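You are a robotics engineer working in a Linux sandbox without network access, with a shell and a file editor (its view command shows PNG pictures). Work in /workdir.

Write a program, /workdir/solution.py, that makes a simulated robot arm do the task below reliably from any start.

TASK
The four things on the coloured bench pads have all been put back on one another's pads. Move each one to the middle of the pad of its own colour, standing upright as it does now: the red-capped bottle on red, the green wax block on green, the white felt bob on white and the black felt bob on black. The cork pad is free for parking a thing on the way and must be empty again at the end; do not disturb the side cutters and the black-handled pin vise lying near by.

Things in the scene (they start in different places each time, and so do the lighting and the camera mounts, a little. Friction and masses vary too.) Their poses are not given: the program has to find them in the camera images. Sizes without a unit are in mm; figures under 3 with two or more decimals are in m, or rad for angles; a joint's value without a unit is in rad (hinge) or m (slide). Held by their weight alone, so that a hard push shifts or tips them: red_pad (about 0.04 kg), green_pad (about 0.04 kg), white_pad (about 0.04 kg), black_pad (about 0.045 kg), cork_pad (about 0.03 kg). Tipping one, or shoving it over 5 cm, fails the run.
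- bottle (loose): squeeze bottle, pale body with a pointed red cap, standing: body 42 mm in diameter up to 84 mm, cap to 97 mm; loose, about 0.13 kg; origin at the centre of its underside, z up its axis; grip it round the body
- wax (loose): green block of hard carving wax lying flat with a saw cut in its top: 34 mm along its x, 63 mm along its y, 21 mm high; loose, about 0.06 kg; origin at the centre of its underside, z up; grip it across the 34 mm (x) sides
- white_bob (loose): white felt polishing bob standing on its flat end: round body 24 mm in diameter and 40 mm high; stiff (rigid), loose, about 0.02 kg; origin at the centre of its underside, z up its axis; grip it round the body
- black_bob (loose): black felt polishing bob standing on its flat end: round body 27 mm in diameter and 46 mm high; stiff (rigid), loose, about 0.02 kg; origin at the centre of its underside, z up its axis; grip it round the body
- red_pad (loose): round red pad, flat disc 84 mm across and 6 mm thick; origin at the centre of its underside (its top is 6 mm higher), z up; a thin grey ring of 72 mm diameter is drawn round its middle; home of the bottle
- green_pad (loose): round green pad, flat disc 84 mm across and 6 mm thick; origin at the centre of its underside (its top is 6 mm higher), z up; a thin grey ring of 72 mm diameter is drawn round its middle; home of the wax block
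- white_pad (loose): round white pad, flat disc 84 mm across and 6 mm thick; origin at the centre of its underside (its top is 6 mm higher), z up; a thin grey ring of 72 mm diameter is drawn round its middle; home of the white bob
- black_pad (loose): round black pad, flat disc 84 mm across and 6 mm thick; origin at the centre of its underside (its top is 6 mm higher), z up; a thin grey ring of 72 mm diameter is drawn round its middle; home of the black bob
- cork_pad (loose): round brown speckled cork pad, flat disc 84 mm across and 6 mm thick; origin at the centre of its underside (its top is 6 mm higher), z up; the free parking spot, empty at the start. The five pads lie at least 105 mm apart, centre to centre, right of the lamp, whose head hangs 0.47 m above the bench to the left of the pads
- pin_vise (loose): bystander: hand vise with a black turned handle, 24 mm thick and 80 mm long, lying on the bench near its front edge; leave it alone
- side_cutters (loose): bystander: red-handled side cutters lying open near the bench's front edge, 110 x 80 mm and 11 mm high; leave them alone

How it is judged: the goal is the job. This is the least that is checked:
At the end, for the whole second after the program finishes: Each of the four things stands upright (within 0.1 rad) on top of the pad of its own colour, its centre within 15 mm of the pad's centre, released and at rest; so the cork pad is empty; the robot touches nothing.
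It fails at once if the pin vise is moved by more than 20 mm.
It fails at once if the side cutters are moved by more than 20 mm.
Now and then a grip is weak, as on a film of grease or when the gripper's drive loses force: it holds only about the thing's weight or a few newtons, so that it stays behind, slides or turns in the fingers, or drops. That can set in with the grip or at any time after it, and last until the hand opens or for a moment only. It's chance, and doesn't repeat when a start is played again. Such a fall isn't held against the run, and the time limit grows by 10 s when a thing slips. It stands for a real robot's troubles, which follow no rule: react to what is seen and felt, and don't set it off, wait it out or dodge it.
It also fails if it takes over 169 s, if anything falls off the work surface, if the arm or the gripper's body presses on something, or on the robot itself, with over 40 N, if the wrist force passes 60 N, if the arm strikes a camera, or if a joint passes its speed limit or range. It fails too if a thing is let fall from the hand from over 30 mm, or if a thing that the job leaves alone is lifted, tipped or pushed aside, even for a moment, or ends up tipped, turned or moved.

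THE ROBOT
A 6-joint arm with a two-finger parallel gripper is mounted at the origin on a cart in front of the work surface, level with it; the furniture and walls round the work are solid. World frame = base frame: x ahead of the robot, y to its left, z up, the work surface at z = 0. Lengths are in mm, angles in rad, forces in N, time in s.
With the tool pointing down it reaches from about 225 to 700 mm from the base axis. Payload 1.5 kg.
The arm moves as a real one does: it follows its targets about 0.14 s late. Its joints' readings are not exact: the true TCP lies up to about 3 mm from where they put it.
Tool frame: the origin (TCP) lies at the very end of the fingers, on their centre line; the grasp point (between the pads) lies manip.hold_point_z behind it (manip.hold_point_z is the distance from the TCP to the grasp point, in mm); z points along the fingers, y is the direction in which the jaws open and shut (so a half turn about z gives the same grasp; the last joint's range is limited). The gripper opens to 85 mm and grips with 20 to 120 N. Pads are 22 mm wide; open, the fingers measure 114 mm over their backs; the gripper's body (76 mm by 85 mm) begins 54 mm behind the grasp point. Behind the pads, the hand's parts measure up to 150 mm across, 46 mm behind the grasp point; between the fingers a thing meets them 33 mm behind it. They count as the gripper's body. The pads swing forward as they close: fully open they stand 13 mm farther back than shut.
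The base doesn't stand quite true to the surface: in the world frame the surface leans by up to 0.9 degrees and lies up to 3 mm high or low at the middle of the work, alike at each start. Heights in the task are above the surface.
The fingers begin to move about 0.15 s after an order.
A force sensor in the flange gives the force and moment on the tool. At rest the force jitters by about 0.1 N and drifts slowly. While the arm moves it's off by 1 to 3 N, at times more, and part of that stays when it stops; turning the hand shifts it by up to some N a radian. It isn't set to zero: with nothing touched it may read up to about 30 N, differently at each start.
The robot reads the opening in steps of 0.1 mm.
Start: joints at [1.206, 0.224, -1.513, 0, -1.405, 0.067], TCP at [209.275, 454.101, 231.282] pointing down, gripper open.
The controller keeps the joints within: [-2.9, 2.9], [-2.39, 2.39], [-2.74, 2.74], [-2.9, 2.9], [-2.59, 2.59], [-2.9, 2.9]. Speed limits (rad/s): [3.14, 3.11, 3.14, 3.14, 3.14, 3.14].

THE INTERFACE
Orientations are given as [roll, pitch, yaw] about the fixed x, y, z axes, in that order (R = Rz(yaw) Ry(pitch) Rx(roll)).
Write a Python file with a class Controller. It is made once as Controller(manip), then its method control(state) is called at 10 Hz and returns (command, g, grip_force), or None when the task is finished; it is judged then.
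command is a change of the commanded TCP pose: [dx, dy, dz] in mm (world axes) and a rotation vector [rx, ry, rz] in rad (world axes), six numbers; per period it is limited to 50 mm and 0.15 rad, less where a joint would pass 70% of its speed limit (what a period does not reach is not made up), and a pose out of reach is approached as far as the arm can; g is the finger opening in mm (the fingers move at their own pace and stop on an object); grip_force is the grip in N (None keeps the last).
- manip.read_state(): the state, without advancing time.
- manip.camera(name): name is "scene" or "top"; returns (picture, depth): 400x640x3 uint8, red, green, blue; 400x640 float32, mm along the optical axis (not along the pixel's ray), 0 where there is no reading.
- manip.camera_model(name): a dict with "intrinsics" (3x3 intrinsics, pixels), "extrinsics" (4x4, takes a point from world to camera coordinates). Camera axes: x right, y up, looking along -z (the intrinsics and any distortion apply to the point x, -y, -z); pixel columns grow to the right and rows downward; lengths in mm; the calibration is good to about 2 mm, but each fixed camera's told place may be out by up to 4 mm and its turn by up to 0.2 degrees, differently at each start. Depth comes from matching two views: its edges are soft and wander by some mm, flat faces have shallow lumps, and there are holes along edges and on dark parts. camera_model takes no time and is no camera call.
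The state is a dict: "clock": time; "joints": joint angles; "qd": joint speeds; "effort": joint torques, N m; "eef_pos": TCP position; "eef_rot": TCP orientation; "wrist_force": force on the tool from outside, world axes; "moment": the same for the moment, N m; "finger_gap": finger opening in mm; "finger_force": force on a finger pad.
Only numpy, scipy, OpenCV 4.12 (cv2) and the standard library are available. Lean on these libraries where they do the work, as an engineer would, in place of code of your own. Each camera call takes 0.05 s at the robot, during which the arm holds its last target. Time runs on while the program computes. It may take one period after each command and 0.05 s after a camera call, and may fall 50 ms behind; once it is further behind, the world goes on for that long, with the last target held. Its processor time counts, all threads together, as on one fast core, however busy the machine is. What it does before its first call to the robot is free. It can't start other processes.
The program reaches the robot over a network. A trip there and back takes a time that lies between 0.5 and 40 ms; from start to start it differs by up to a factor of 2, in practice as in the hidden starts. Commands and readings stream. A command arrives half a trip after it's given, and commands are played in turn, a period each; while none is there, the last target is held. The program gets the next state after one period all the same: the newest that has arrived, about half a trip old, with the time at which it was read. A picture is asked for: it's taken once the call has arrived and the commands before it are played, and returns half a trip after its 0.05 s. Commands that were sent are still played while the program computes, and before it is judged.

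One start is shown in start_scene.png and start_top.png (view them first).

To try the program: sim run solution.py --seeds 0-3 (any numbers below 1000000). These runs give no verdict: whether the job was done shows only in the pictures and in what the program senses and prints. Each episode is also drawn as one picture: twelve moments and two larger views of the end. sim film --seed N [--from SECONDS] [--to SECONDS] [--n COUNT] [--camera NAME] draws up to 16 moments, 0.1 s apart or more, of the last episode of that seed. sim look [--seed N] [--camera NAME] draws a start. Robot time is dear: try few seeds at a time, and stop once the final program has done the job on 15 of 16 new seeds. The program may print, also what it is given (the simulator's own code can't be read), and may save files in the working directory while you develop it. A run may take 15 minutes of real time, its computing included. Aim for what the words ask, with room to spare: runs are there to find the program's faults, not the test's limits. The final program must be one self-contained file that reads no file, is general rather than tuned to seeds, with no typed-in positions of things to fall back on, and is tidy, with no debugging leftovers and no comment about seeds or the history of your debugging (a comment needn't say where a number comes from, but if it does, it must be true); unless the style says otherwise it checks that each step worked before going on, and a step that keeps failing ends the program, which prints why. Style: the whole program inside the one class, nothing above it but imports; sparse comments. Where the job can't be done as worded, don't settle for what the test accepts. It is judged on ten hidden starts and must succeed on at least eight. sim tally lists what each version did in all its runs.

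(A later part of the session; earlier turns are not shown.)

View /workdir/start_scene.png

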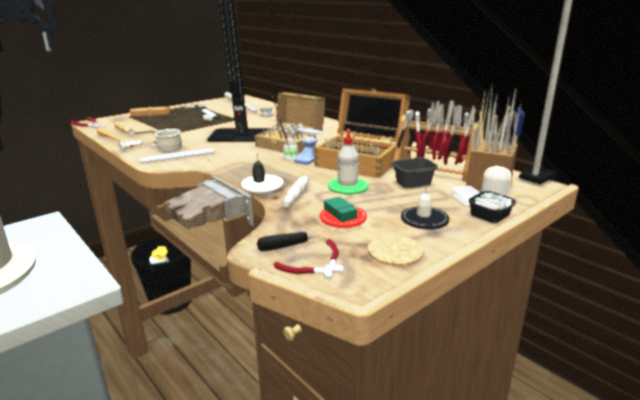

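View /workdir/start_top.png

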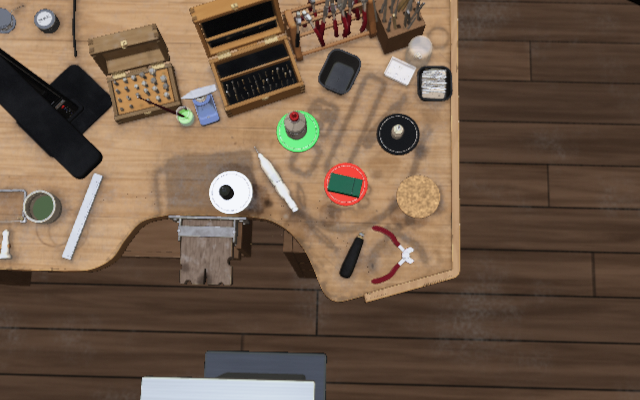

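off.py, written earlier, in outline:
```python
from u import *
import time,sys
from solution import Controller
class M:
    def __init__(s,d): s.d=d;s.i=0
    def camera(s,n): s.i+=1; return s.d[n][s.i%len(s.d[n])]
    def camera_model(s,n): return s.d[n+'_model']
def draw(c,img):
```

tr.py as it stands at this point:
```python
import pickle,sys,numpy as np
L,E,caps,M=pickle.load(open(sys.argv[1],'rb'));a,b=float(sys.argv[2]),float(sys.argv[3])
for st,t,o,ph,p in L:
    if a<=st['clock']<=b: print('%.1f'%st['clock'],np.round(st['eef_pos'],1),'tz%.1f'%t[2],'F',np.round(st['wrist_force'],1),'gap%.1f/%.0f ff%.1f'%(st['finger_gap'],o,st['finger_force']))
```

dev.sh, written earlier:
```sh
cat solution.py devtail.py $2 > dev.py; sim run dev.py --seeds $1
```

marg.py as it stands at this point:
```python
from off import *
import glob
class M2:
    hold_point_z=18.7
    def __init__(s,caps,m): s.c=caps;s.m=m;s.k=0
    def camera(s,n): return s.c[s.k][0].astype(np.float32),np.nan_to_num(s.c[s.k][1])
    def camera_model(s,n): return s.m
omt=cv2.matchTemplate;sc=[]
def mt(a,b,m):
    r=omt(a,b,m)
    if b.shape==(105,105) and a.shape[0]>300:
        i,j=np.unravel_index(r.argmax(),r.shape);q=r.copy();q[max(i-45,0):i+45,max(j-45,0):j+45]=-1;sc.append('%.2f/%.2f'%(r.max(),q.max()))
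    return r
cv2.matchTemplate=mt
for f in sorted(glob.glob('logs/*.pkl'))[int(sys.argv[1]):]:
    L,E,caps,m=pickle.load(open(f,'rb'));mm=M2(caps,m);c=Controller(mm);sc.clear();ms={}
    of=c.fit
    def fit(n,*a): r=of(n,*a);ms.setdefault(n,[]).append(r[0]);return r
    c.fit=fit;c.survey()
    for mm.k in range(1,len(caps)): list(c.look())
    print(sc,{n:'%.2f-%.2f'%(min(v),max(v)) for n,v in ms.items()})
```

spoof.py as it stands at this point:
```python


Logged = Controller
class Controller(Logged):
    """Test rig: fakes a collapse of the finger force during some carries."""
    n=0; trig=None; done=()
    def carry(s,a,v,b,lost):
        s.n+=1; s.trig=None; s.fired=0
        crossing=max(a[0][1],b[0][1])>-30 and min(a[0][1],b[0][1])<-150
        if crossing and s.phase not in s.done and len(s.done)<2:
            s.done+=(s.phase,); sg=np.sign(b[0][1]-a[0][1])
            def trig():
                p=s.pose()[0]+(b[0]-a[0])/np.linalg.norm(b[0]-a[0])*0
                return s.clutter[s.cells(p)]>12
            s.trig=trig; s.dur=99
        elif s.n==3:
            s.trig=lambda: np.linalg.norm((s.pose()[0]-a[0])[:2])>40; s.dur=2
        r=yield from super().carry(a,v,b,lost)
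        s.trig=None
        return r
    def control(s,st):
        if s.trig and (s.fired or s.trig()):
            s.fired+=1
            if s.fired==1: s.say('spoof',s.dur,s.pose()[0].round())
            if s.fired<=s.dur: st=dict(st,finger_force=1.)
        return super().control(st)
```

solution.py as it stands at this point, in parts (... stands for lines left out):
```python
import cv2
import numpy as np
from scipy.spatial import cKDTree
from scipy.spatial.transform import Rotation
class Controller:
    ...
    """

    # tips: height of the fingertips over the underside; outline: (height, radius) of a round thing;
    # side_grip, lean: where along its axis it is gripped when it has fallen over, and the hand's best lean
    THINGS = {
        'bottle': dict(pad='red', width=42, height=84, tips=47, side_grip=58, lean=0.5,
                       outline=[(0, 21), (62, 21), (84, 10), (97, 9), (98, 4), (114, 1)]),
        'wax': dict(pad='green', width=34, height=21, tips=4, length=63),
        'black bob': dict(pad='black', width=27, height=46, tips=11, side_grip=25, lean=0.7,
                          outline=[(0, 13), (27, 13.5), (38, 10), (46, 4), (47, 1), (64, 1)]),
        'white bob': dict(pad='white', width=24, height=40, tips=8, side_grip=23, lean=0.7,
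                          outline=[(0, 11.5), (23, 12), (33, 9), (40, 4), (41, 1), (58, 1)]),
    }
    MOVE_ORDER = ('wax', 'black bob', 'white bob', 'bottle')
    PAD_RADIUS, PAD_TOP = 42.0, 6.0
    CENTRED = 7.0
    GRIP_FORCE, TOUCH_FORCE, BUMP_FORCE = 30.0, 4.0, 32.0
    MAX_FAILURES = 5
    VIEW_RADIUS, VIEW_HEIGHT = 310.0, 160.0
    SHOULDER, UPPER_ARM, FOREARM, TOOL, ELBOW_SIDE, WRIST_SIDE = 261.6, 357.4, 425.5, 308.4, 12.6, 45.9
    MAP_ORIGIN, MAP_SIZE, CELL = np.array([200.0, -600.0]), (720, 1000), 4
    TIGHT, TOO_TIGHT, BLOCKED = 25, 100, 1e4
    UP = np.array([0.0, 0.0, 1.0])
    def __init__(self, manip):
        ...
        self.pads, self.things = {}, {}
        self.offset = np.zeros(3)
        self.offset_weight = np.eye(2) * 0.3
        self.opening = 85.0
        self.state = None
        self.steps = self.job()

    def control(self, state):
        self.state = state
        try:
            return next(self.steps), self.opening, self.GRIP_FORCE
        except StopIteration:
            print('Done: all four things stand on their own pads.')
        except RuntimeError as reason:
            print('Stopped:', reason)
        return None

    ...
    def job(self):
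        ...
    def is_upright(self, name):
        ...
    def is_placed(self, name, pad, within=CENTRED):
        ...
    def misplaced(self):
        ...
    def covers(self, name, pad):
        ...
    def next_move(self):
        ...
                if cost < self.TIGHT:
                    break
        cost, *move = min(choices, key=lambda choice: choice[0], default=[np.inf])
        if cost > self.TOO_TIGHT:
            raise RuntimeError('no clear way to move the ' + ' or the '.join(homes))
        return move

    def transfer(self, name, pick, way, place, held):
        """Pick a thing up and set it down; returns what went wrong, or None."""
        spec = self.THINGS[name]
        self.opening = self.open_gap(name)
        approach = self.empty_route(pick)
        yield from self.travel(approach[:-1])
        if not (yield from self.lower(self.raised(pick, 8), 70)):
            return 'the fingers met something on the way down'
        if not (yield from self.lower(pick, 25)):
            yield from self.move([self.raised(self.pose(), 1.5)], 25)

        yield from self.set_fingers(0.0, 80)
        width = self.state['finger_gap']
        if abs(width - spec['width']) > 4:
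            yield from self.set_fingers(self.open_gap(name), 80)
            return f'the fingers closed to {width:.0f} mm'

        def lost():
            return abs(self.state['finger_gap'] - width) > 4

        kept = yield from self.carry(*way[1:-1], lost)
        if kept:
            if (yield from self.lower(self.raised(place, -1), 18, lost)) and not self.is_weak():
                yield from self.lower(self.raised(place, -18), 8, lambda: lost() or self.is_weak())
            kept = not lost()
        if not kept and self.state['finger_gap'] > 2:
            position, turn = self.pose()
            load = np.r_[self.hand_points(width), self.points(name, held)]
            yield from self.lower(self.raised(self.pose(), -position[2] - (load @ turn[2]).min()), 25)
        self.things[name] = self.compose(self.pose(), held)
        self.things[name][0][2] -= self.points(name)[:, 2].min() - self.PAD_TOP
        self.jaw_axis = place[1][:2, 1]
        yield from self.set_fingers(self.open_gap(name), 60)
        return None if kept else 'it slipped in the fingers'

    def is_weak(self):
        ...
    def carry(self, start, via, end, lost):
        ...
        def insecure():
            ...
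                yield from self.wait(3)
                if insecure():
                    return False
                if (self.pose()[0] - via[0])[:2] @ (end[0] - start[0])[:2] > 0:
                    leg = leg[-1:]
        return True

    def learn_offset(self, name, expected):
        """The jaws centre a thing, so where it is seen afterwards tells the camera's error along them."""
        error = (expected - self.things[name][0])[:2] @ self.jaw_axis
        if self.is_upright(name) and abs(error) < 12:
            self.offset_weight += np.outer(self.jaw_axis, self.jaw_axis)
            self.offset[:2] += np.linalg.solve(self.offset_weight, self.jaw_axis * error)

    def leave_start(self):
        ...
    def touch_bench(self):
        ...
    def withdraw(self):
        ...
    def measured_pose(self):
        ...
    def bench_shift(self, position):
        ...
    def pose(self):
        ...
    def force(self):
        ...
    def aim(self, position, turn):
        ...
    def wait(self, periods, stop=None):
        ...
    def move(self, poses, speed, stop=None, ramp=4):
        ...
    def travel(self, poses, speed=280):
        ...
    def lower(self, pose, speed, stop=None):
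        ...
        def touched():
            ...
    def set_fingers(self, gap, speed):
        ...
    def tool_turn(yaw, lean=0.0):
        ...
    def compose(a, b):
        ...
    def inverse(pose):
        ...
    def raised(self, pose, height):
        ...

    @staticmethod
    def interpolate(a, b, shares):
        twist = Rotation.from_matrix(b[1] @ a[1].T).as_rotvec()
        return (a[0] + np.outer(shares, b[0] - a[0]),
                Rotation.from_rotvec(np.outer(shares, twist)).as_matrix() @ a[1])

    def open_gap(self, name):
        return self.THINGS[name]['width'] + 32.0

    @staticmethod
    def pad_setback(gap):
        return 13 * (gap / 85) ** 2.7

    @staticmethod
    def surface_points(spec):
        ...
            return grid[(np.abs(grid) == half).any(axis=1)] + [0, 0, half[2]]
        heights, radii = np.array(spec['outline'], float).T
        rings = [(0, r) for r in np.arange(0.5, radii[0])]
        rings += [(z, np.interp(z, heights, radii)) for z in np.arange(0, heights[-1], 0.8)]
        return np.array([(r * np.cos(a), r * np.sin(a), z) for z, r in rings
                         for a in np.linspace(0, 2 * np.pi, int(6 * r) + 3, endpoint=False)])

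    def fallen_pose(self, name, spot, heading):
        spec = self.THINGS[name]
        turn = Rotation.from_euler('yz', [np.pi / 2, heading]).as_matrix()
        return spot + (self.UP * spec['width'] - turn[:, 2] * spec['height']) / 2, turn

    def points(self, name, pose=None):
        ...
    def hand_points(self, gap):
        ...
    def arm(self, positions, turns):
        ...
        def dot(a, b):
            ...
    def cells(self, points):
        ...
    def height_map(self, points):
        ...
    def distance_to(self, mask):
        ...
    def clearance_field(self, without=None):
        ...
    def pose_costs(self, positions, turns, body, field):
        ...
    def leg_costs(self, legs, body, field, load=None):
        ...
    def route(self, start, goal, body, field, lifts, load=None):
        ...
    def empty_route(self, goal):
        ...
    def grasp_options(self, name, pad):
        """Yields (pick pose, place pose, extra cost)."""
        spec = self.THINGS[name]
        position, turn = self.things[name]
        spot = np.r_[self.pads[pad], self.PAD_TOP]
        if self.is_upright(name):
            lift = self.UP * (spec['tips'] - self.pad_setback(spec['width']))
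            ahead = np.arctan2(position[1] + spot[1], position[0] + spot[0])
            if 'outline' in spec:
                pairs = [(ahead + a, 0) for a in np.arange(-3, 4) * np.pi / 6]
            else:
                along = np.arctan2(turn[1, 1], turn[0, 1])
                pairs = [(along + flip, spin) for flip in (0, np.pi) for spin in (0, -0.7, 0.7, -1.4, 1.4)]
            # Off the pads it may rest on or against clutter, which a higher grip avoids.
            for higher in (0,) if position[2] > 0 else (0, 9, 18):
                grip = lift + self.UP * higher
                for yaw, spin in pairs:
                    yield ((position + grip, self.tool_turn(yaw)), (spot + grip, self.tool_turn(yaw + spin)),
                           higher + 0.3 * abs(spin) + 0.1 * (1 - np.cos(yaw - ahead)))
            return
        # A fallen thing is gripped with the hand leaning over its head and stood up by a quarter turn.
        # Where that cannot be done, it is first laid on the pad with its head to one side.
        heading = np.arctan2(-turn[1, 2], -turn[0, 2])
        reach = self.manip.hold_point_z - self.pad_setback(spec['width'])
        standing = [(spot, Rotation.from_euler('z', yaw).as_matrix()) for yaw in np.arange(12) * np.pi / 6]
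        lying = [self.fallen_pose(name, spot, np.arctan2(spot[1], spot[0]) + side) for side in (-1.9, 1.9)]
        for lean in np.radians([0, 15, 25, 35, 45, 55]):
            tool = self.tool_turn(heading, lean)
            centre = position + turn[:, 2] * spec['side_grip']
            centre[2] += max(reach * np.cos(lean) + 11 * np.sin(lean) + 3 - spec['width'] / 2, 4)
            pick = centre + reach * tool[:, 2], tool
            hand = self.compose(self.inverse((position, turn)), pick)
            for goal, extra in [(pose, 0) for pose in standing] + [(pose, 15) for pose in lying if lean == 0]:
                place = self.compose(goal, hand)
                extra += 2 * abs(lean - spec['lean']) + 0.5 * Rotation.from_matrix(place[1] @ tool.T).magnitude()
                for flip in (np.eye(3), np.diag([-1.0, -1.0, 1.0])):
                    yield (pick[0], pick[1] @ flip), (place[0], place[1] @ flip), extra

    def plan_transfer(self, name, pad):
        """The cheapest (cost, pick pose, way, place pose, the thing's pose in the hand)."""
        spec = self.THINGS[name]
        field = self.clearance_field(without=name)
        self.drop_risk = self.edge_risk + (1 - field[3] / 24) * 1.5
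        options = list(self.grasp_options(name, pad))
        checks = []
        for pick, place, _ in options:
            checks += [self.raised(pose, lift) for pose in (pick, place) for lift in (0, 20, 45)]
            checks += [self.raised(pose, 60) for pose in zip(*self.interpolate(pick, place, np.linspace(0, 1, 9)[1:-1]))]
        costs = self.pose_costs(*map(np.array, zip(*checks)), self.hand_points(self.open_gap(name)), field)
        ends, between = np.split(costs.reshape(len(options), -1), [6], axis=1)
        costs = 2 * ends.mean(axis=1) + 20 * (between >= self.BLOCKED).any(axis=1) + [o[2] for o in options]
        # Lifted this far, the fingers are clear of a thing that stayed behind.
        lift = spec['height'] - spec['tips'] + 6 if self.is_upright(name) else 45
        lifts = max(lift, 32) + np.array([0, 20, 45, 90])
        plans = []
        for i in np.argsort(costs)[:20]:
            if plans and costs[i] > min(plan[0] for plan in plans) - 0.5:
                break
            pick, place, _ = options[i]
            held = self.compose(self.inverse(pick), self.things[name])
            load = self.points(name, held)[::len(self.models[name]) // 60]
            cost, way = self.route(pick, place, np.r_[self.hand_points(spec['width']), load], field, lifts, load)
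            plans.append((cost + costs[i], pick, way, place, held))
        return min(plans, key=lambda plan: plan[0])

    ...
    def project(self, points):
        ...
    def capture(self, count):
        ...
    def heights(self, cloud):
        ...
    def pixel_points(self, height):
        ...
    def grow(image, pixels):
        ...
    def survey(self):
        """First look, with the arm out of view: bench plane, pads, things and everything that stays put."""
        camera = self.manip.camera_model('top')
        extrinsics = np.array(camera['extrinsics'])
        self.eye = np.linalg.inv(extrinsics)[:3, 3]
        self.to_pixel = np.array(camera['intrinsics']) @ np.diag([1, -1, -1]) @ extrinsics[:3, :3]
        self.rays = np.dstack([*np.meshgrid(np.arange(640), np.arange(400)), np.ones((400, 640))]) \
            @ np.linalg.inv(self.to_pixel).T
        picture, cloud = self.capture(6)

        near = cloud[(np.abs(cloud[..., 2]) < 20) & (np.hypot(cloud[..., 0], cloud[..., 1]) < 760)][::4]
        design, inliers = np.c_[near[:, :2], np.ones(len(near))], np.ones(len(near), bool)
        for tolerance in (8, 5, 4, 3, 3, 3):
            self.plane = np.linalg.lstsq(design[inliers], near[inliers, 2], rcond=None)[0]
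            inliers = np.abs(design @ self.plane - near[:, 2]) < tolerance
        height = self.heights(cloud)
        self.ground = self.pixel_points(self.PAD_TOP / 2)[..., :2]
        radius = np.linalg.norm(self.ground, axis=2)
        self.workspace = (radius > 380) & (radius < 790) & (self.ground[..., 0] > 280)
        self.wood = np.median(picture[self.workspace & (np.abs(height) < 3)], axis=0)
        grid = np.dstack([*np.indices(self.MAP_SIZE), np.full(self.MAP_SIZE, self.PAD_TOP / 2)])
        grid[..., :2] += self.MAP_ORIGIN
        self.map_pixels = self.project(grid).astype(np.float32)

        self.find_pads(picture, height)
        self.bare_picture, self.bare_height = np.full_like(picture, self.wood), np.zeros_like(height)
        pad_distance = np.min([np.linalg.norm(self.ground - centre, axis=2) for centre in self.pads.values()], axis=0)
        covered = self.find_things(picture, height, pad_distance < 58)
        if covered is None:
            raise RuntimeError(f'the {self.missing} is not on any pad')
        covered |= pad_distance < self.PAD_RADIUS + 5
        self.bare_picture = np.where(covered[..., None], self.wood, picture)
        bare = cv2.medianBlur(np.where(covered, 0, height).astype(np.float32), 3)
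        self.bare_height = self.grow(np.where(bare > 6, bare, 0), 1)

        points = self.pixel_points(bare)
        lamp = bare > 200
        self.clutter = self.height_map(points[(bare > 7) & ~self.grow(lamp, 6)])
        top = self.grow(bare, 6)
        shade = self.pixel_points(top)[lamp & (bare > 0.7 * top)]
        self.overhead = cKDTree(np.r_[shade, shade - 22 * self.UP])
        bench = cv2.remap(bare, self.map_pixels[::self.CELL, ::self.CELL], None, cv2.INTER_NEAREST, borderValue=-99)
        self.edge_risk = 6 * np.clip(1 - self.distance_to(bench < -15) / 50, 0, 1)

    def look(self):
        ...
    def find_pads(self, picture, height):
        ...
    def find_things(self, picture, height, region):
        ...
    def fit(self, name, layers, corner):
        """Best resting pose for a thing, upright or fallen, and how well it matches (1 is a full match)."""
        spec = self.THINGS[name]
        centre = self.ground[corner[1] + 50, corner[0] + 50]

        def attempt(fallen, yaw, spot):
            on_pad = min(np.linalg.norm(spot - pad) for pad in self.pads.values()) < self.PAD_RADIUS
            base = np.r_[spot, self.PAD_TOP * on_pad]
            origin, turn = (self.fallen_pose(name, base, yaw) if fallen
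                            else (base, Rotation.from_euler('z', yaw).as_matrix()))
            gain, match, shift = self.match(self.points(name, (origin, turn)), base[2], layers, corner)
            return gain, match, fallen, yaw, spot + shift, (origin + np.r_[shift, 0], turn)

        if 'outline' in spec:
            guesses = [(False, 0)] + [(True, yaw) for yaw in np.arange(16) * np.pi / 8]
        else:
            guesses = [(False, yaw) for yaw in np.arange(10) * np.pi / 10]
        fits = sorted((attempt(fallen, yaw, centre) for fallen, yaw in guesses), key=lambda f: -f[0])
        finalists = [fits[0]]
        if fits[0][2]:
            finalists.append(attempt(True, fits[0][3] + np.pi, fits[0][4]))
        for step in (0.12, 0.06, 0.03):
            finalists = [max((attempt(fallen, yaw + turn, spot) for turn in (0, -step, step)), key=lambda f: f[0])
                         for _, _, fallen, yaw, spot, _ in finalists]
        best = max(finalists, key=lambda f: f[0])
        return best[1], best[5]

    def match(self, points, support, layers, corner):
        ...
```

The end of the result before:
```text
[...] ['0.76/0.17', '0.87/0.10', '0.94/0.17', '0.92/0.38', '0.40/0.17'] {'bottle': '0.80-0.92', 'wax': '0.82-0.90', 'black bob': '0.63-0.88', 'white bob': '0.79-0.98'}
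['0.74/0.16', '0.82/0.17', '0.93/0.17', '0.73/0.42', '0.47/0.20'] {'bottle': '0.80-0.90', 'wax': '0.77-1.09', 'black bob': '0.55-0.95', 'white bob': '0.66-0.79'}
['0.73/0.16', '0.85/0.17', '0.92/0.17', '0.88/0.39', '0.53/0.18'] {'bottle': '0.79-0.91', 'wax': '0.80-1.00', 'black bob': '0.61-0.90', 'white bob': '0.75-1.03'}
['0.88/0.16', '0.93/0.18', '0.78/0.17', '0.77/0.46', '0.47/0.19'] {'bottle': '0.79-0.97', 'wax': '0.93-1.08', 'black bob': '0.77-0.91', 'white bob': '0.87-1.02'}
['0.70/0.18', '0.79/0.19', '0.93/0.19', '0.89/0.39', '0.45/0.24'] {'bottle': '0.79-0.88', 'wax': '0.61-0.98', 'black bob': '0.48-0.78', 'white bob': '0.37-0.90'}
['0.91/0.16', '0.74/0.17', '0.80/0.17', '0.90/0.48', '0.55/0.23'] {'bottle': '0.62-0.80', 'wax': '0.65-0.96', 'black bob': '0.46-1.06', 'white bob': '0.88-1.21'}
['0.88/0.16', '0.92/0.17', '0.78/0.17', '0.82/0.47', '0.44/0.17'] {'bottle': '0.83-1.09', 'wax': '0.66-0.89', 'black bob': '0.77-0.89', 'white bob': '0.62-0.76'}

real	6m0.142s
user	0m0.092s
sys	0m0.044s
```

```bash
cd /workdir; cat > see.py <<'E'
from off import *
exec(open('marg.py').read().split('omt=')[0].split('import glob')[1])
ims=[]
for a in sys.argv[1:]:
    f,k=a.split(':');L,E,caps,m=pickle.load(open(f,'rb'));mm=M2(caps,m);c=Controller(mm);c.survey();mm.k=int(k);list(c.look())
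    pic=caps[mm.k][0].astype(np.uint8);h=c.heights(c.capture(1)[1])
    hi=cv2.applyColorMap(np.uint8(np.clip((h+5)/60,0,1)*255),cv2.COLORMAP_TURBO)[...,::-1]
    raw=cv2.resize(pic[...,::-1],None,fx=3,fy=3,interpolation=2)
    ims.append(np.hstack([x[330:750,640:1240] for x in (raw,draw(c,pic),draw(c,hi))]))
cv2.imwrite('m.png',np.vstack(ims))
E
python3 see.py logs/1799222281259_1678.pkl:1 logs/1799222241352_1681.pkl:3 logs/1799222253592_1679.pkl:5; python3 tr.py logs/1799222241352_1681.pkl 12.6 15.2;  python3 tr.py logs/1799222281259_1678.pkl 16.2 19.4; sim film --seed 6 --from 16 --to 21 --n 12
```

View /workdir/m.png

```text
12.6 [509.7  18.   12. ] tz11.5 F [-8.  -5.1 -4.6] gap52.1/34 ff0.0
12.7 [509.7  18.   12. ] tz11.5 F [-8.  -5.2 -4.3] gap44.1/26 ff0.0
12.8 [509.7  18.   12. ] tz11.5 F [-8.3 -5.5 -4.1] gap36.1/18 ff0.1
12.9 [509.9  18.   12.2] tz11.5 F [-7.2 -4.7  5. ] gap33.7/10 ff31.2
13.0 [509.9  18.   12.2] tz11.5 F [-7.2 -4.8  4.7] gap33.7/2 ff31.3
13.1 [509.8  18.   12. ] tz12.8 F [-7.9 -4.9 -3.9] gap33.7/0 ff30.3
13.2 [509.7  18.   12. ] tz12.8 F [-8.1 -5.2 -4.4] gap34.0/0 ff12.3
13.3 [509.7  18.   12. ] tz12.8 F [-8.1 -5.2 -4.6] gap34.1/0 ff11.8
13.4 [509.7  18.   12. ] tz12.8 F [-8.2 -5.3 -4.7] gap34.1/0 ff11.7
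13.5 [509.7  18.   12. ] tz11.6 F [-8.  -5.4 -4.7] gap34.1/0 ff11.7
13.6 [509.7  18.   12. ] tz9.2 F [-8.1 -5.3 -4.5] gap34.1/0 ff11.7
13.7 [509.7  18.   12. ] tz6.7 F [-8.1 -5.3 -4.7] gap34.1/0 ff11.7
13.8 [509.7  18.   12. ] tz5.5 F [-8.2 -5.  -2.6] gap34.1/0 ff11.5
13.9 [510.5  18.1  10.3] tz10.3 F [-13.4  -4.2  19.8] gap33.7/0 ff33.9
14.0 [510.7  18.1  10.3] tz10.3 F [-11.9  -2.9  28.8] gap33.7/0 ff34.5
14.1 [510.7  18.1  10.3] tz10.3 F [-11.9  -3.1  28.5] gap33.7/0 ff34.5
14.2 [510.7  18.1  10.3] tz10.3 F [-10.9  -3.7  21.4] gap33.7/40 ff33.6
14.3 [510.7  18.1  10.3] tz10.3 F [-10.9  -3.6  21. ] gap33.7/46 ff33.6
14.4 [510.3  18.1  10. ] tz10.3 F [-6.3 -5.7 -2.9] gap38.9/52 ff0.0
14.5 [510.2  18.1   9.9] tz10.3 F [-7.7 -5.8 -4.4] gap44.9/58 ff0.0
14.6 [510.2  18.    9.8] tz10.3 F [-8.1 -5.4 -4.2] gap50.9/64 ff0.0
14.7 [510.2  18.    9.8] tz10.3 F [-8.  -5.4 -4.4] gap56.9/66 ff0.0
14.8 [509.7  18.    9.8] tz10.3 F [-8.3 -5.3 -4.5] gap62.9/66 ff0.0
14.9 [509.5  18.    9.8] tz10.3 F [-8.  -5.2 -4.2] gap65.9/66 ff0.0
15.0 [509.4  18.    9.8] tz10.3 F [-8.1 -5.1 -4.1] gap66.0/66 ff0.0
15.1 [509.4  18.   10. ] tz12.8 F [-8.1 -4.7 -4.6] gap66.0/66 ff0.0
15.2 [509.5  18.   10.7] tz17.8 F [-8.3 -5.  -4.5] gap66.0/66 ff0.0
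16.2 [ 465.7 -147.7   63.2] tz59.9 F [-0.3 -2.   0.7] gap33.6/0 ff30.9
16.3 [ 467.7 -137.2   62. ] tz58.7 F [-0.9 -2.   0.3] gap33.6/0 ff30.9
16.4 [ 469.8 -126.7   60.8] tz58.7 F [ 0.3 -1.   0.6] gap33.6/0 ff1.0
16.5 [ 471.8 -117.2   60. ] tz58.7 F [-0.2  0.9 -0.1] gap33.6/0 ff1.0
16.6 [ 472.6 -113.5   59.7] tz58.7 F [ 0.  -0.1 -0. ] gap33.6/0 ff1.0
16.7 [ 472.7 -113.2   59.7] tz57.5 F [-0.  -0.6  0.1] gap33.6/0 ff1.0
16.8 [ 472.8 -113.2   59.6] tz55.0 F [-0.2 -0.5  0.3] gap33.6/0 ff30.9
16.9 [ 473.1 -113.2   59.4] tz52.5 F [-0.1 -0.5  0.7] gap33.6/0 ff30.9
17.0 [ 473.6 -113.3   58.7] tz50.0 F [-0.5 -0.7  0.3] gap33.6/0 ff30.9
17.1 [ 473.5 -113.3   56. ] tz47.5 F [-0.6 -0.3  1.5] gap33.6/0 ff30.9
17.2 [ 473.  -113.2   52.4] tz45.1 F [-0.3 -0.3  0.4] gap33.6/0 ff30.9
17.3 [ 472.7 -113.3   49.3] tz42.6 F [-1.   0.1  0.6] gap33.6/0 ff30.9
17.4 [ 472.6 -113.4   46.6] tz40.1 F [-0.4  0.6  0.7] gap33.6/0 ff30.9
17.5 [ 472.6 -113.4   44. ] tz37.6 F [0.6 0.4 0.6] gap33.6/0 ff30.9
17.6 [ 472.5 -113.4   41.5] tz35.1 F [-0.6 -0.4  0.4] gap33.6/0 ff30.9
17.7 [ 472.5 -113.4   38.9] tz32.6 F [ 0.   0.1 -0. ] gap33.6/0 ff30.9
17.8 [ 472.5 -113.4   36.4] tz30.1 F [ 0.1 -0.4  0.6] gap33.6/0 ff30.9
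17.9 [ 472.5 -113.4   33.9] tz27.6 F [-0.1 -0.8  1.3] gap33.6/0 ff30.9
18.0 [ 472.5 -113.4   31.4] tz25.1 F [-0.9 -0.3  0.4] gap33.6/0 ff30.9
18.1 [ 472.6 -113.4   29.3] tz29.3 F [-3.5  0.3 20.4] gap33.6/0 ff33.3
18.2 [ 472.6 -113.4   29.1] tz29.3 F [-5.8  1.2 27.1] gap33.6/0 ff34.1
18.3 [ 472.6 -113.4   29.1] tz29.3 F [-5.5  1.  26.9] gap33.6/0 ff34.1
18.4 [ 472.6 -113.4   29.1] tz29.3 F [-5.6  1.  26.9] gap33.6/40 ff34.1
18.5 [ 472.6 -113.4   29. ] tz29.3 F [-5.7  0.9 27. ] gap33.6/46 ff34.1
18.6 [ 472.4 -113.4   28.8] tz29.3 F [ 0.8 -1.1  2. ] gap38.8/52 ff0.3
18.7 [ 472.3 -113.3   28.7] tz29.3 F [-0.1 -0.3  1.5] gap44.8/58 ff0.0
18.8 [ 472.3 -113.3   28.7] tz29.3 F [-0.4  0.   1.4] gap50.8/64 ff0.0
18.9 [ 472.3 -113.3   28.7] tz29.3 F [-1.3 -1.2  1.3] gap56.8/66 ff0.0
19.0 [ 472.3 -113.3   28.7] tz29.3 F [-0.7 -0.4  0.9] gap62.8/66 ff0.0
19.1 [ 472.3 -113.3   28.7] tz29.3 F [-0.4 -0.3  1. ] gap65.9/66 ff0.0
19.2 [ 472.3 -113.3   28.7] tz29.3 F [-0.4 -0.2  1. ] gap66.0/66 ff0.0
19.3 [ 472.3 -113.3   28.7] tz31.8 F [-0.3 -0.2  1. ] gap66.0/66 ff0.0
19.4 [ 472.4 -113.3   28.9] tz36.8 F [-0.4 -0.3  0.9] gap66.0/66 ff0.0
picture: /workdir/pics/part_1_6.png
```

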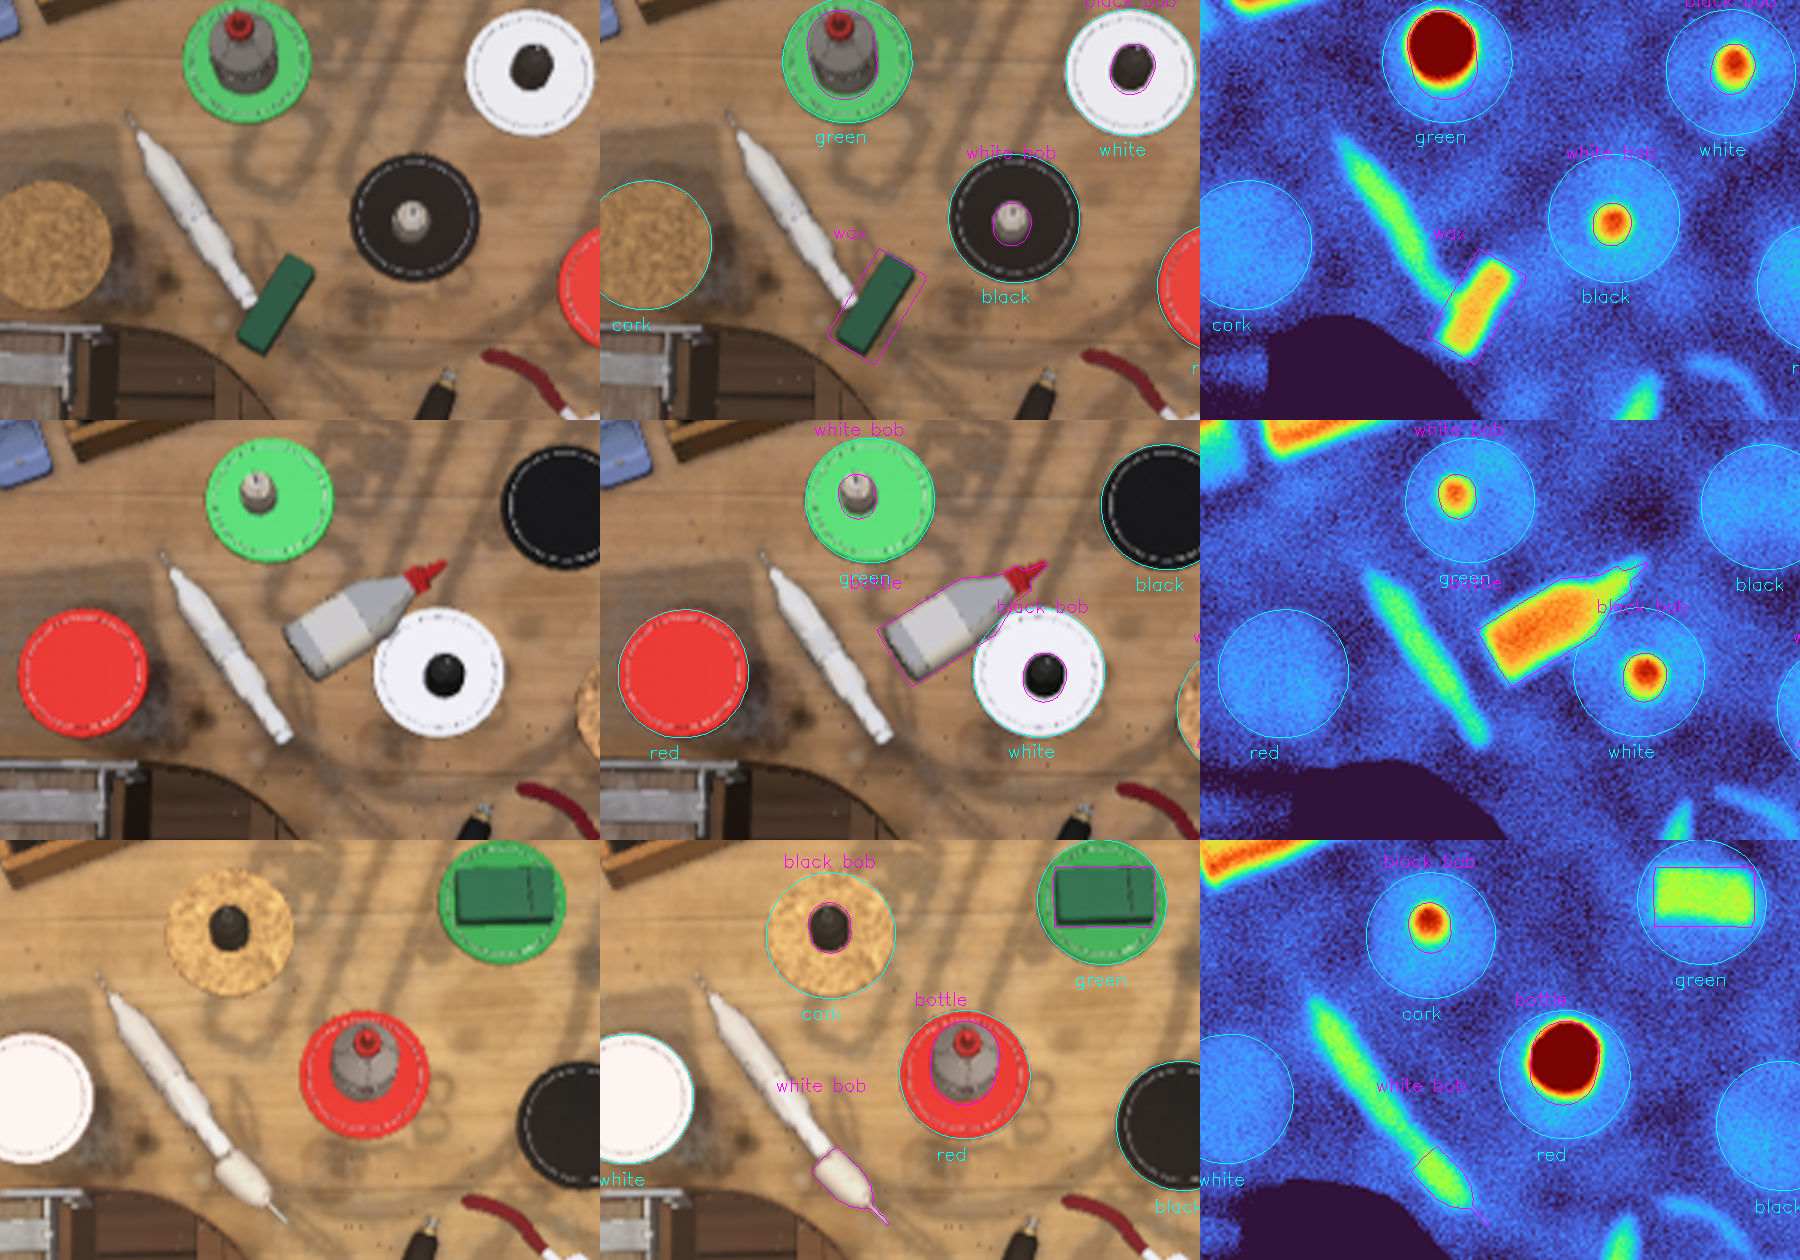

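```bash
cd /workdir; python3 - <<'E'
s=open('solution.py').read()
def rep(a,b,n=1):
    global s
    assert s.count(a)==n,(a,s.count(a))
    s=s.replace(a,b)
a=s.index("    def transfer(");b=s.index("    def learn_offset")
s=s[:a]+'''    def transfer(self, name, way, held):
        """Pick a thing up and set it down; returns what went wrong, or None."""
        pick, place = way[0], way[-1]
        self.opening = open_gap = self.open_gap(name)
        refuges = self.refuges(name, way, held)
        yield from self.travel(self.empty_route(pick)[:-1])
        if not (yield from self.lower(self.raised(pick, 8), 70)):
            return 'the fingers met something on the way down'
        if not (yield from self.lower(pick, 25)):
            yield from self.move([self.raised(self.pose(), 1.5)], 25)

        yield from self.set_fingers(0.0, 80)
        width = self.state['finger_gap']
        if abs(width - self.grip_width(name)) > 4:
            yield from self.set_fingers(open_gap, 80)
            return f'the fingers closed to {width:.0f} mm'

        def lost():
            return abs(self.state['finger_gap'] - width) > 4

        rest = yield from self.carry(way, refuges, lost)
        if not lost() and (yield from self.lower(self.raised(rest, -1), 18, lost)) and not self.is_weak():
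            yield from self.lower(self.raised(rest, -18), 8, lambda: lost() or self.is_weak())
        slipped = lost() or rest is not place
        if lost() and self.state['finger_gap'] > 2:
            load = np.r_[self.hand_points(width), self.points(name, held)]
            position, turn = self.pose()
            yield from self.lower(self.raised(self.pose(), -position[2] - (load @ turn[2]).min()), 18)
        self.things[name] = self.compose(self.pose(), held)
        self.things[name][0][2] -= self.points(name)[:, 2].min() - self.PAD_TOP
        self.jaw_axis = place[1][:2, 1]
        yield from self.set_fingers(open_gap, 60)
        return 'the grip gave way' if slipped else None

    def is_weak(self):
        return self.state['finger_force'] < self.GRIP_FORCE / 2

    def carry(self, way, refuges, lost):
        """Lift and carry; returns where to set down: the goal, or the nearest refuge if the grip gives."""
        def insecure():
            return lost() or self.is_weak()

        pick, start, via, end, place = way
        for leg, speed in (([start], 60), ([via, end], 110)):
            while not ((yield from self.move(leg, speed, insecure)) and (yield from self.wait(3, insecure))):
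                rest = pick
                if leg[-1] is end:
                    here = self.pose()[0]
                    hover, rest = min(refuges, key=lambda refuge: np.linalg.norm(refuge[0][0] - here))
                    yield from self.move([hover], 90, lost, 2)
                    if (hover[0] - via[0])[:2] @ (end[0] - start[0])[:2] > 0:
                        leg = [end]
                yield from self.wait(3)
                if insecure():
                    return rest
        return place

'''+s[b:]
rep("""    def open_gap(self, name):
        return self.THINGS[name]['width'] + 32.0
""","""    def grip_width(self, name):
        spec = self.THINGS[name]
        return spec['width'] if self.is_upright(name) else spec.get('length', spec['width'])

    def open_gap(self, name):
        return min(self.grip_width(name) + 32.0, 85.0)
""")
rep("tips=4, length=63),","tips=4, side_grip=19, lean=0.7, length=63),")
rep("reach = self.manip.hold_point_z - self.pad_setback(spec['width'])","reach = self.manip.hold_point_z - self.pad_setback(self.grip_width(name))")
rep("""            cost, way = self.route(pick, place, np.r_[self.hand_points(spec['width']), load], field, lifts, load)
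            plans.append((cost + costs[i], pick, way, place, held))
        return min(plans, key=lambda plan: plan[0])
""","""            body = np.r_[self.hand_points(self.grip_width(name)), load]
            cost, way = self.route(pick, place, body, field, lifts, load)
            plans.append((cost + costs[i], way, held))
        return min(plans, key=lambda plan: plan[0])

    def refuges(self, name, way, held):
        \"\"\"Flat, clear spots along the way where the load can be set down: (pose above, pose at rest).\"\"\"
        spots = [(way[1], way[0]), (way[3], way[4])]
        if not self.is_upright(name):
            return spots
        field = self.clearance_field(without=name)
        load = self.points(name, held)[::len(self.models[name]) // 150]
        body = np.r_[self.hand_points(self.open_gap(name)), load]
        for leg in (way[1:3], way[2:4]):
            for hover in zip(*self.interpolate(*leg, np.linspace(0, 1, 16))):
                points = load @ hover[1].T + hover[0]
                on_pad = np.mean(self.pad_distance(points[:, :2]) < self.PAD_RADIUS)
                rest = self.raised(hover, self.PAD_TOP * (on_pad > 0) - points[:, 2].min())
                cost = self.pose_costs(rest[0][None], rest[1][None], body, field)[0]
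                on_rim = 0 < on_pad < 0.9 and 'outline' in self.THINGS[name]
                if cost + self.edge_risk[self.cells(rest[0])] < 3 and not on_rim:
                    spots.append((hover, rest))
        return spots
""")
rep("(cost, pick pose, way, place pose, the thing's pose in the hand)","(cost, way from pick to place, the thing's pose in the hand)")
rep("""    def fallen_pose(""","""    def pad_distance(self, spots):
        return np.min([np.hypot(spots[..., 0] - x, spots[..., 1] - y) for x, y in self.pads.values()], axis=0)

    def fallen_pose(""")
rep("        pad_distance = np.min([np.linalg.norm(self.ground - centre, axis=2) for centre in self.pads.values()], axis=0)\n","        pad_distance = self.pad_distance(self.ground)\n")
rep("""            on_pad = min(np.linalg.norm(spot - pad) for pad in self.pads.values()) < self.PAD_RADIUS
            base = np.r_[spot, self.PAD_TOP * on_pad]
""","""            base = np.r_[spot, self.PAD_TOP * (self.pad_distance(spot) < self.PAD_RADIUS)]
""")
rep("""            guesses = [(False, yaw) for yaw in np.arange(10) * np.pi / 10]
""","""            guesses = [(fallen, yaw) for fallen in (False, True) for yaw in np.arange(10) * np.pi / 10]
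""")
rep("""        if fits[0][2]:
            finalists.append(attempt(True, fits[0][3] + np.pi, fits[0][4]))
""","""        _, _, fallen, yaw, spot, (_, turn) = fits[0]
        if fallen:
            finalists.append(attempt(True, yaw + np.pi, spot))
        if fallen and 'outline' not in spec and name in self.things:
            # A block on its side looks alike either way round; its top faces the way it rolled.
            rolled = spot - self.things[name][0][:2] + 40 * self.things[name][1][:2, 2]
            finalists = [finalists[int(rolled @ turn[:2, 2] < 0)]]
""")
open('solution.py','w').write(s)
s=open('spoof.py').read()
s=s.replace("def carry(s,a,v,b,lost):","def carry(s,way,ref,lost):\n        a,v,b=way[1:4]").replace("super().carry(a,v,b,lost)","super().carry(way,ref,lost)").replace("        s.trig=None\n        return r","        s.trig=None\n        if s.fired: s.say('rest',r[0].round(),len(ref))\n        return r")
s=s.replace("    def control(","""    def refuges(s,name,way,held):
        r=super().refuges(name,way,held)
        if name=='wax' and s.n==0 and abs(way[0][0][0]-483)<4 and abs(way[0][0][1]+353)<4:
            h=(np.array([472.,-114,55]),way[2][1]); return [(h,s.raised(h,-45))]
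        return r
    def control(""")
open('spoof.py','w').write(s)
E
python3 see.py logs/1799222281259_1678.pkl:1 && time sh dev.sh 6,9 spoof.py | grep -v seen-exp
```

```text
seed 6: ran (104.98 s, 2.6 s of it while the program computed)
  peaks (forces smoothed over 0.04 s; joint_speed as a share of its limit): {'wrist_N': 21.17, 'joint_speed': 0.37}
  printed:
    15.7 spoof 99 [ 472. -114.   55.]
    16.3 rest [ 472. -114.   10.] 1
    19.4 wax [ 483. -353.]  -> cork [500.  18.] the grip gave way touch+16.7/22N WEAK 15.8-16.3 n=6
    wax: the grip gave way
    35.0 bottle [ 619. -105.]  -> red [ 482. -351.] ok touch+1.3/7N
    45.8 spoof 2 [ 503. -140.   66.]
    50.6 rest [ 632. -104.   18.] 2
    54.3 wax [ 467. -123.] FALLEN -> green [ 626. -107.] ok touch+4.4/9N
    66.3 spoof 99 [549. -61.  57.]
    67.6 rest [513.  -1.  16.] 14
    71.4 black bob [ 619. -290.]  -> cork [501.  18.] the grip gave way touch+1.8/13N WEAK 66.4-67.6 n=13
    black bob: the grip gave way
    85.2 white bob [ 518. -216.]  -> white [ 622. -291.] ok touch+1.7/7N
    100.5 black bob [512.   0.]  -> black [ 524. -217.] ok touch+1.3/9N
    Done: all four things stand on their own pads.
    103.1 END offset [-0.5  1.6  4.5] errs {'bottle': [1.0, 0.7], 'wax': [2.0, -0.7], 'black bob': [-0.6, -1.3], 'white bob': [-0.4, -0.8]}
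    logs/1799222634079_1817.pkl
seed 9: ran (143.24 s, 5.05 s of it while the program computed)
  peaks (forces smoothed over 0.04 s; joint_speed as a share of its limit): {'wrist_N': 14.32, 'joint_speed': 0.34}
  printed:
    14.6 spoof 99 [548. -53.  49.]
    15.7 rest [523.  -7.   9.] 24
    19.1 wax [510.  18.]  -> cork [ 490. -340.] the grip gave way touch+1.7/16N WEAK 14.7-15.7 n=11
    wax: the grip gave way
    35.0 wax [523.  -5.]  -> cork [ 489. -341.] ok touch+1.2/9N
    46.6 spoof 99 [545. -70.  94.]
    47.6 rest [ 559. -106.   45.] 21
    51.8 bottle [ 628. -290.]  -> red [512.  17.] the grip gave way touch+1.9/12N WEAK 46.7-47.6 n=10
    bottle: the grip gave way
    66.8 bottle [ 555. -106.]  -> red [512.  17.] ok touch+1.8/14N
    80.5 black bob [ 508. -213.]  -> black [ 625. -293.] ok touch+1.7/7N
    90.0 white bob [626. -92.]  -> white [ 515. -211.] the grip gave way WEAK 88.3-89.0 n=8
    white bob: the grip gave way
    99.9 white bob [626. -92.]  -> white [ 515. -211.] the grip gave way WEAK 98.2-98.9 n=8
    white bob: the grip gave way
    114.7 white bob [626. -92.]  -> white [ 515. -211.] ok touch+1.3/8N
    123.6 wax [ 489. -340.]  -> green [ 624. -101.] the grip gave way WEAK 121.9-122.6 n=8
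    wax: the grip gave way
    138.6 wax [ 489. -340.]  -> green [ 624. -101.] ok touch+2.1/11N
    Done: all four things stand on their own pads.
    141.4 END offset [-1.3 -1.2  1.1] errs {'bottle': [0.1, -0.2], 'wax': [0.8, -0.8], 'black bob': [3.4, 1.4], 'white bob': [-0.2, -0.6]}
    logs/1799222713674_1816.pkl
seed 6 drawn, picture: /workdir/pics/film_28_6.png
seed 9 drawn, picture: /workdir/pics/film_28_9.png
2 run

real	5m47.192s
user	0m0.076s
sys	0m0.019s
```

View /workdir/pics/film_28_6.png

```bash
cd /workdir; python3 tr.py logs/1799222713674_1816.pkl 87.5 90.1; python3 tr.py logs/1799222713674_1816.pkl 121.3 123; awk 'length>120' solution.py; python3 -m pyflakes solution.py
```

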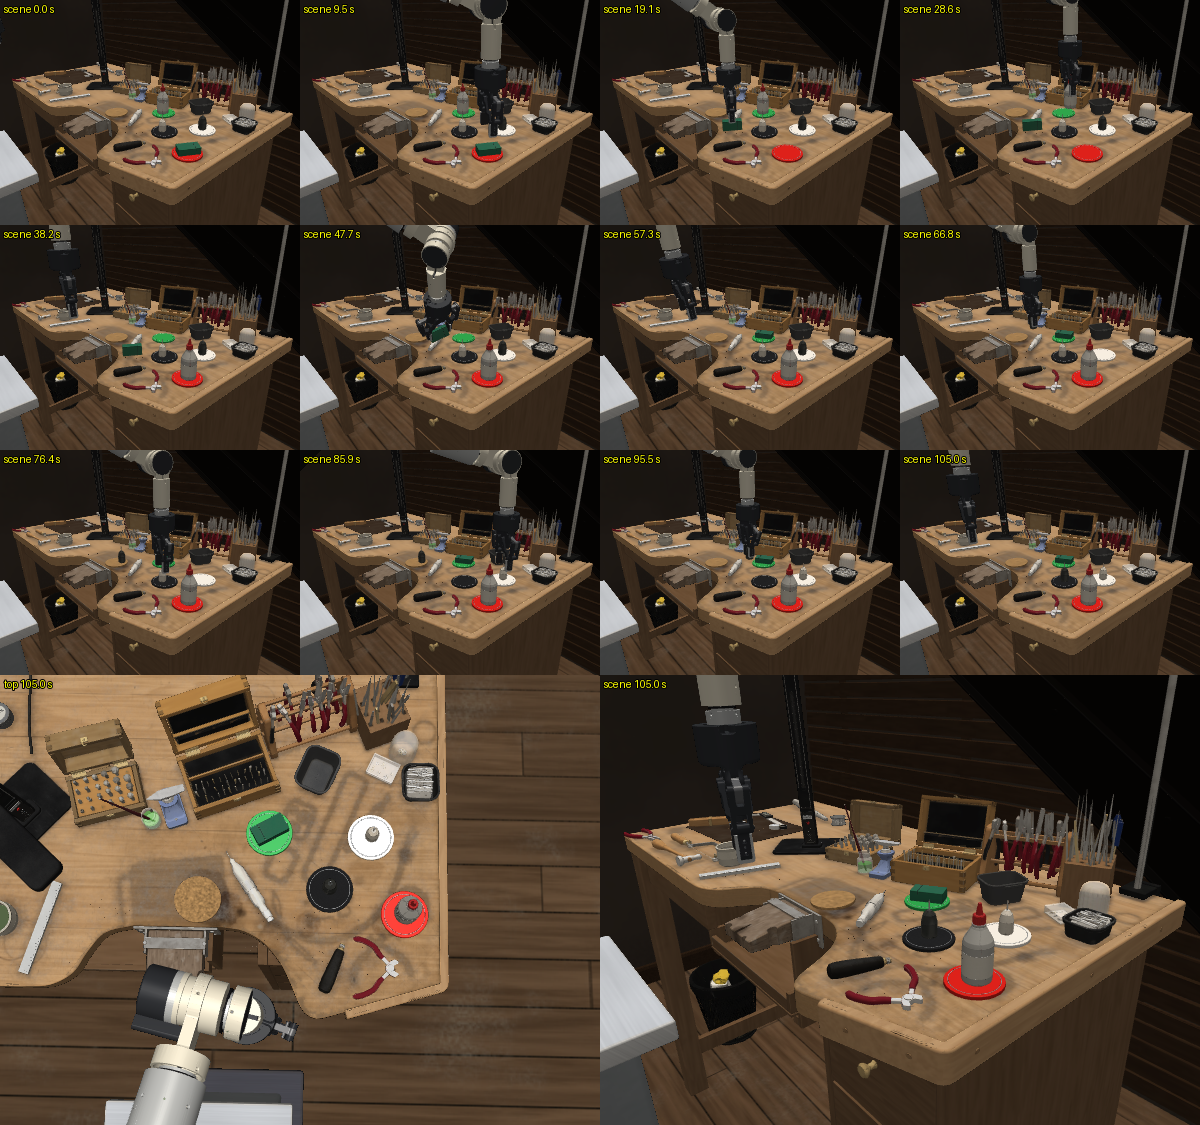

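```text
87.5 [625.1 -93.4  16.5] tz16.0 F [-7.8 -4.9 -4.5] gap56.0/40 ff0.0
87.6 [625.1 -93.4  16.5] tz16.0 F [-8.1 -5.1 -4.6] gap50.1/32 ff0.0
87.7 [625.1 -93.4  16.5] tz16.0 F [-8.  -5.2 -4.6] gap42.1/24 ff0.0
87.8 [625.1 -93.4  16.5] tz16.0 F [-7.9 -5.2 -4.8] gap34.1/16 ff0.0
87.9 [625.1 -93.4  16.5] tz16.0 F [-8.  -5.  -4.7] gap26.1/8 ff0.0
88.0 [625.2 -93.4  16.6] tz16.0 F [-8.2 -5.2 -0.2] gap22.8/0 ff29.2
88.1 [625.2 -93.4  16.6] tz16.0 F [-8.6 -5.4 -0. ] gap22.7/0 ff29.1
88.2 [625.1 -93.4  16.5] tz17.3 F [-8.  -5.2 -4.3] gap22.6/0 ff29.5
88.3 [625.  -93.4  16.5] tz17.3 F [-8.3 -4.8 -4.1] gap24.2/0 ff1.0
88.4 [625.  -93.4  16.5] tz17.3 F [-8.  -5.1 -4.2] gap24.3/0 ff0.7
88.5 [625.  -93.4  16.5] tz17.3 F [-8.1 -5.1 -4.2] gap24.3/0 ff0.7
88.6 [625.  -93.4  16.5] tz16.7 F [-8.3 -5.4 -4.3] gap24.3/0 ff0.7
88.7 [625.  -93.4  16.5] tz15.6 F [-8.2 -5.3 -4.5] gap24.3/0 ff0.7
88.8 [625.  -93.4  16.5] tz15.0 F [-8.1 -5.1 -4.2] gap24.3/0 ff0.7
88.9 [625.  -93.4  16.5] tz15.0 F [-8.2 -5.1 -4.3] gap24.3/0 ff0.7
89.0 [625.  -93.4  16.5] tz15.0 F [-8.3 -5.2 -4.3] gap24.3/0 ff0.7
89.1 [625.  -93.4  16.5] tz15.0 F [-8.3 -5.2 -4.2] gap24.3/30 ff0.7
89.2 [625.  -93.4  16.5] tz15.0 F [-8.  -5.1 -4.3] gap24.3/36 ff0.7
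89.3 [625.  -93.4  16.5] tz15.0 F [-8.  -5.3 -4.1] gap29.5/42 ff0.0
89.4 [625.  -93.4  16.5] tz15.0 F [-8.  -5.1 -4. ] gap35.5/48 ff0.0
89.5 [625.4 -93.5  16.5] tz15.0 F [-7.8 -5.  -4.1] gap41.5/54 ff0.0
89.6 [625.3 -93.5  16.2] tz15.0 F [-7.7 -5.  -4.7] gap47.5/56 ff0.0
89.7 [625.1 -93.4  15.7] tz15.0 F [-8.  -4.9 -4.2] gap53.5/56 ff0.0
89.8 [625.1 -93.4  15.6] tz15.0 F [-8.  -5.  -4.5] gap55.9/56 ff0.0
89.9 [625.1 -93.4  15.6] tz15.0 F [-7.8 -4.9 -4.2] gap56.0/56 ff0.0
90.0 [625.1 -93.4  15.6] tz17.5 F [-7.8 -5.  -4.3] gap56.0/56 ff0.0
121.4 [ 487.8 -340.8   13.4] tz12.8 F [-8.3 -4.7 -4.6] gap44.1/26 ff0.0
121.5 [ 487.8 -340.8   13.4] tz12.8 F [-8.4 -4.6 -4.7] gap36.1/18 ff0.0
121.6 [ 487.9 -340.8   13.5] tz12.8 F [-7.5 -4.9  1.6] gap33.6/10 ff31.2
121.7 [ 487.9 -340.8   13.5] tz12.8 F [-7.7 -4.8  1.9] gap33.6/2 ff31.2
121.8 [ 487.8 -340.8   13.4] tz14.1 F [-8.3 -5.1 -3.1] gap33.6/0 ff30.8
121.9 [ 487.8 -340.8   13.4] tz14.1 F [-8.5 -5.  -4.9] gap34.2/0 ff3.1
122.0 [ 487.8 -340.8   13.4] tz14.1 F [-8.4 -5.1 -4.8] gap34.3/0 ff2.5
122.1 [ 487.8 -340.8   13.4] tz14.1 F [-8.3 -5.  -5. ] gap34.3/0 ff2.5
122.2 [ 487.8 -340.8   13.4] tz13.6 F [-8.2 -5.1 -4.9] gap34.3/0 ff2.5
122.3 [ 487.8 -340.8   13.4] tz12.4 F [-8.3 -5.  -4.9] gap34.3/0 ff2.5
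122.4 [ 487.8 -340.8   13.4] tz11.8 F [-8.3 -5.  -5. ] gap34.3/0 ff2.5
122.5 [ 487.8 -340.8   13.4] tz11.8 F [-8.4 -5.  -4.8] gap34.3/0 ff2.5
122.6 [ 487.8 -340.8   13.4] tz11.8 F [-8.4 -5.  -4.7] gap34.3/0 ff2.5
122.7 [ 487.8 -340.8   13.4] tz11.8 F [-8.3 -4.9 -5.1] gap34.3/40 ff2.5
122.8 [ 487.8 -340.8   13.4] tz11.8 F [-8.4 -4.9 -4.9] gap34.3/46 ff2.5
122.9 [ 487.8 -340.8   13.4] tz11.8 F [-8.5 -4.7 -4.4] gap39.5/52 ff0.0
123.0 [ 487.8 -340.8   13.4] tz11.8 F [-8.4 -5.  -4.6] gap45.5/58 ff0.0
            checks += [self.raised(pose, 60) for pose in zip(*self.interpolate(pick, place, np.linspace(0, 1, 9)[1:-1]))]
        return np.mean([frame[0] for frame in frames], axis=0, dtype=np.float32), self.eye + self.rays * depth[..., None]
```

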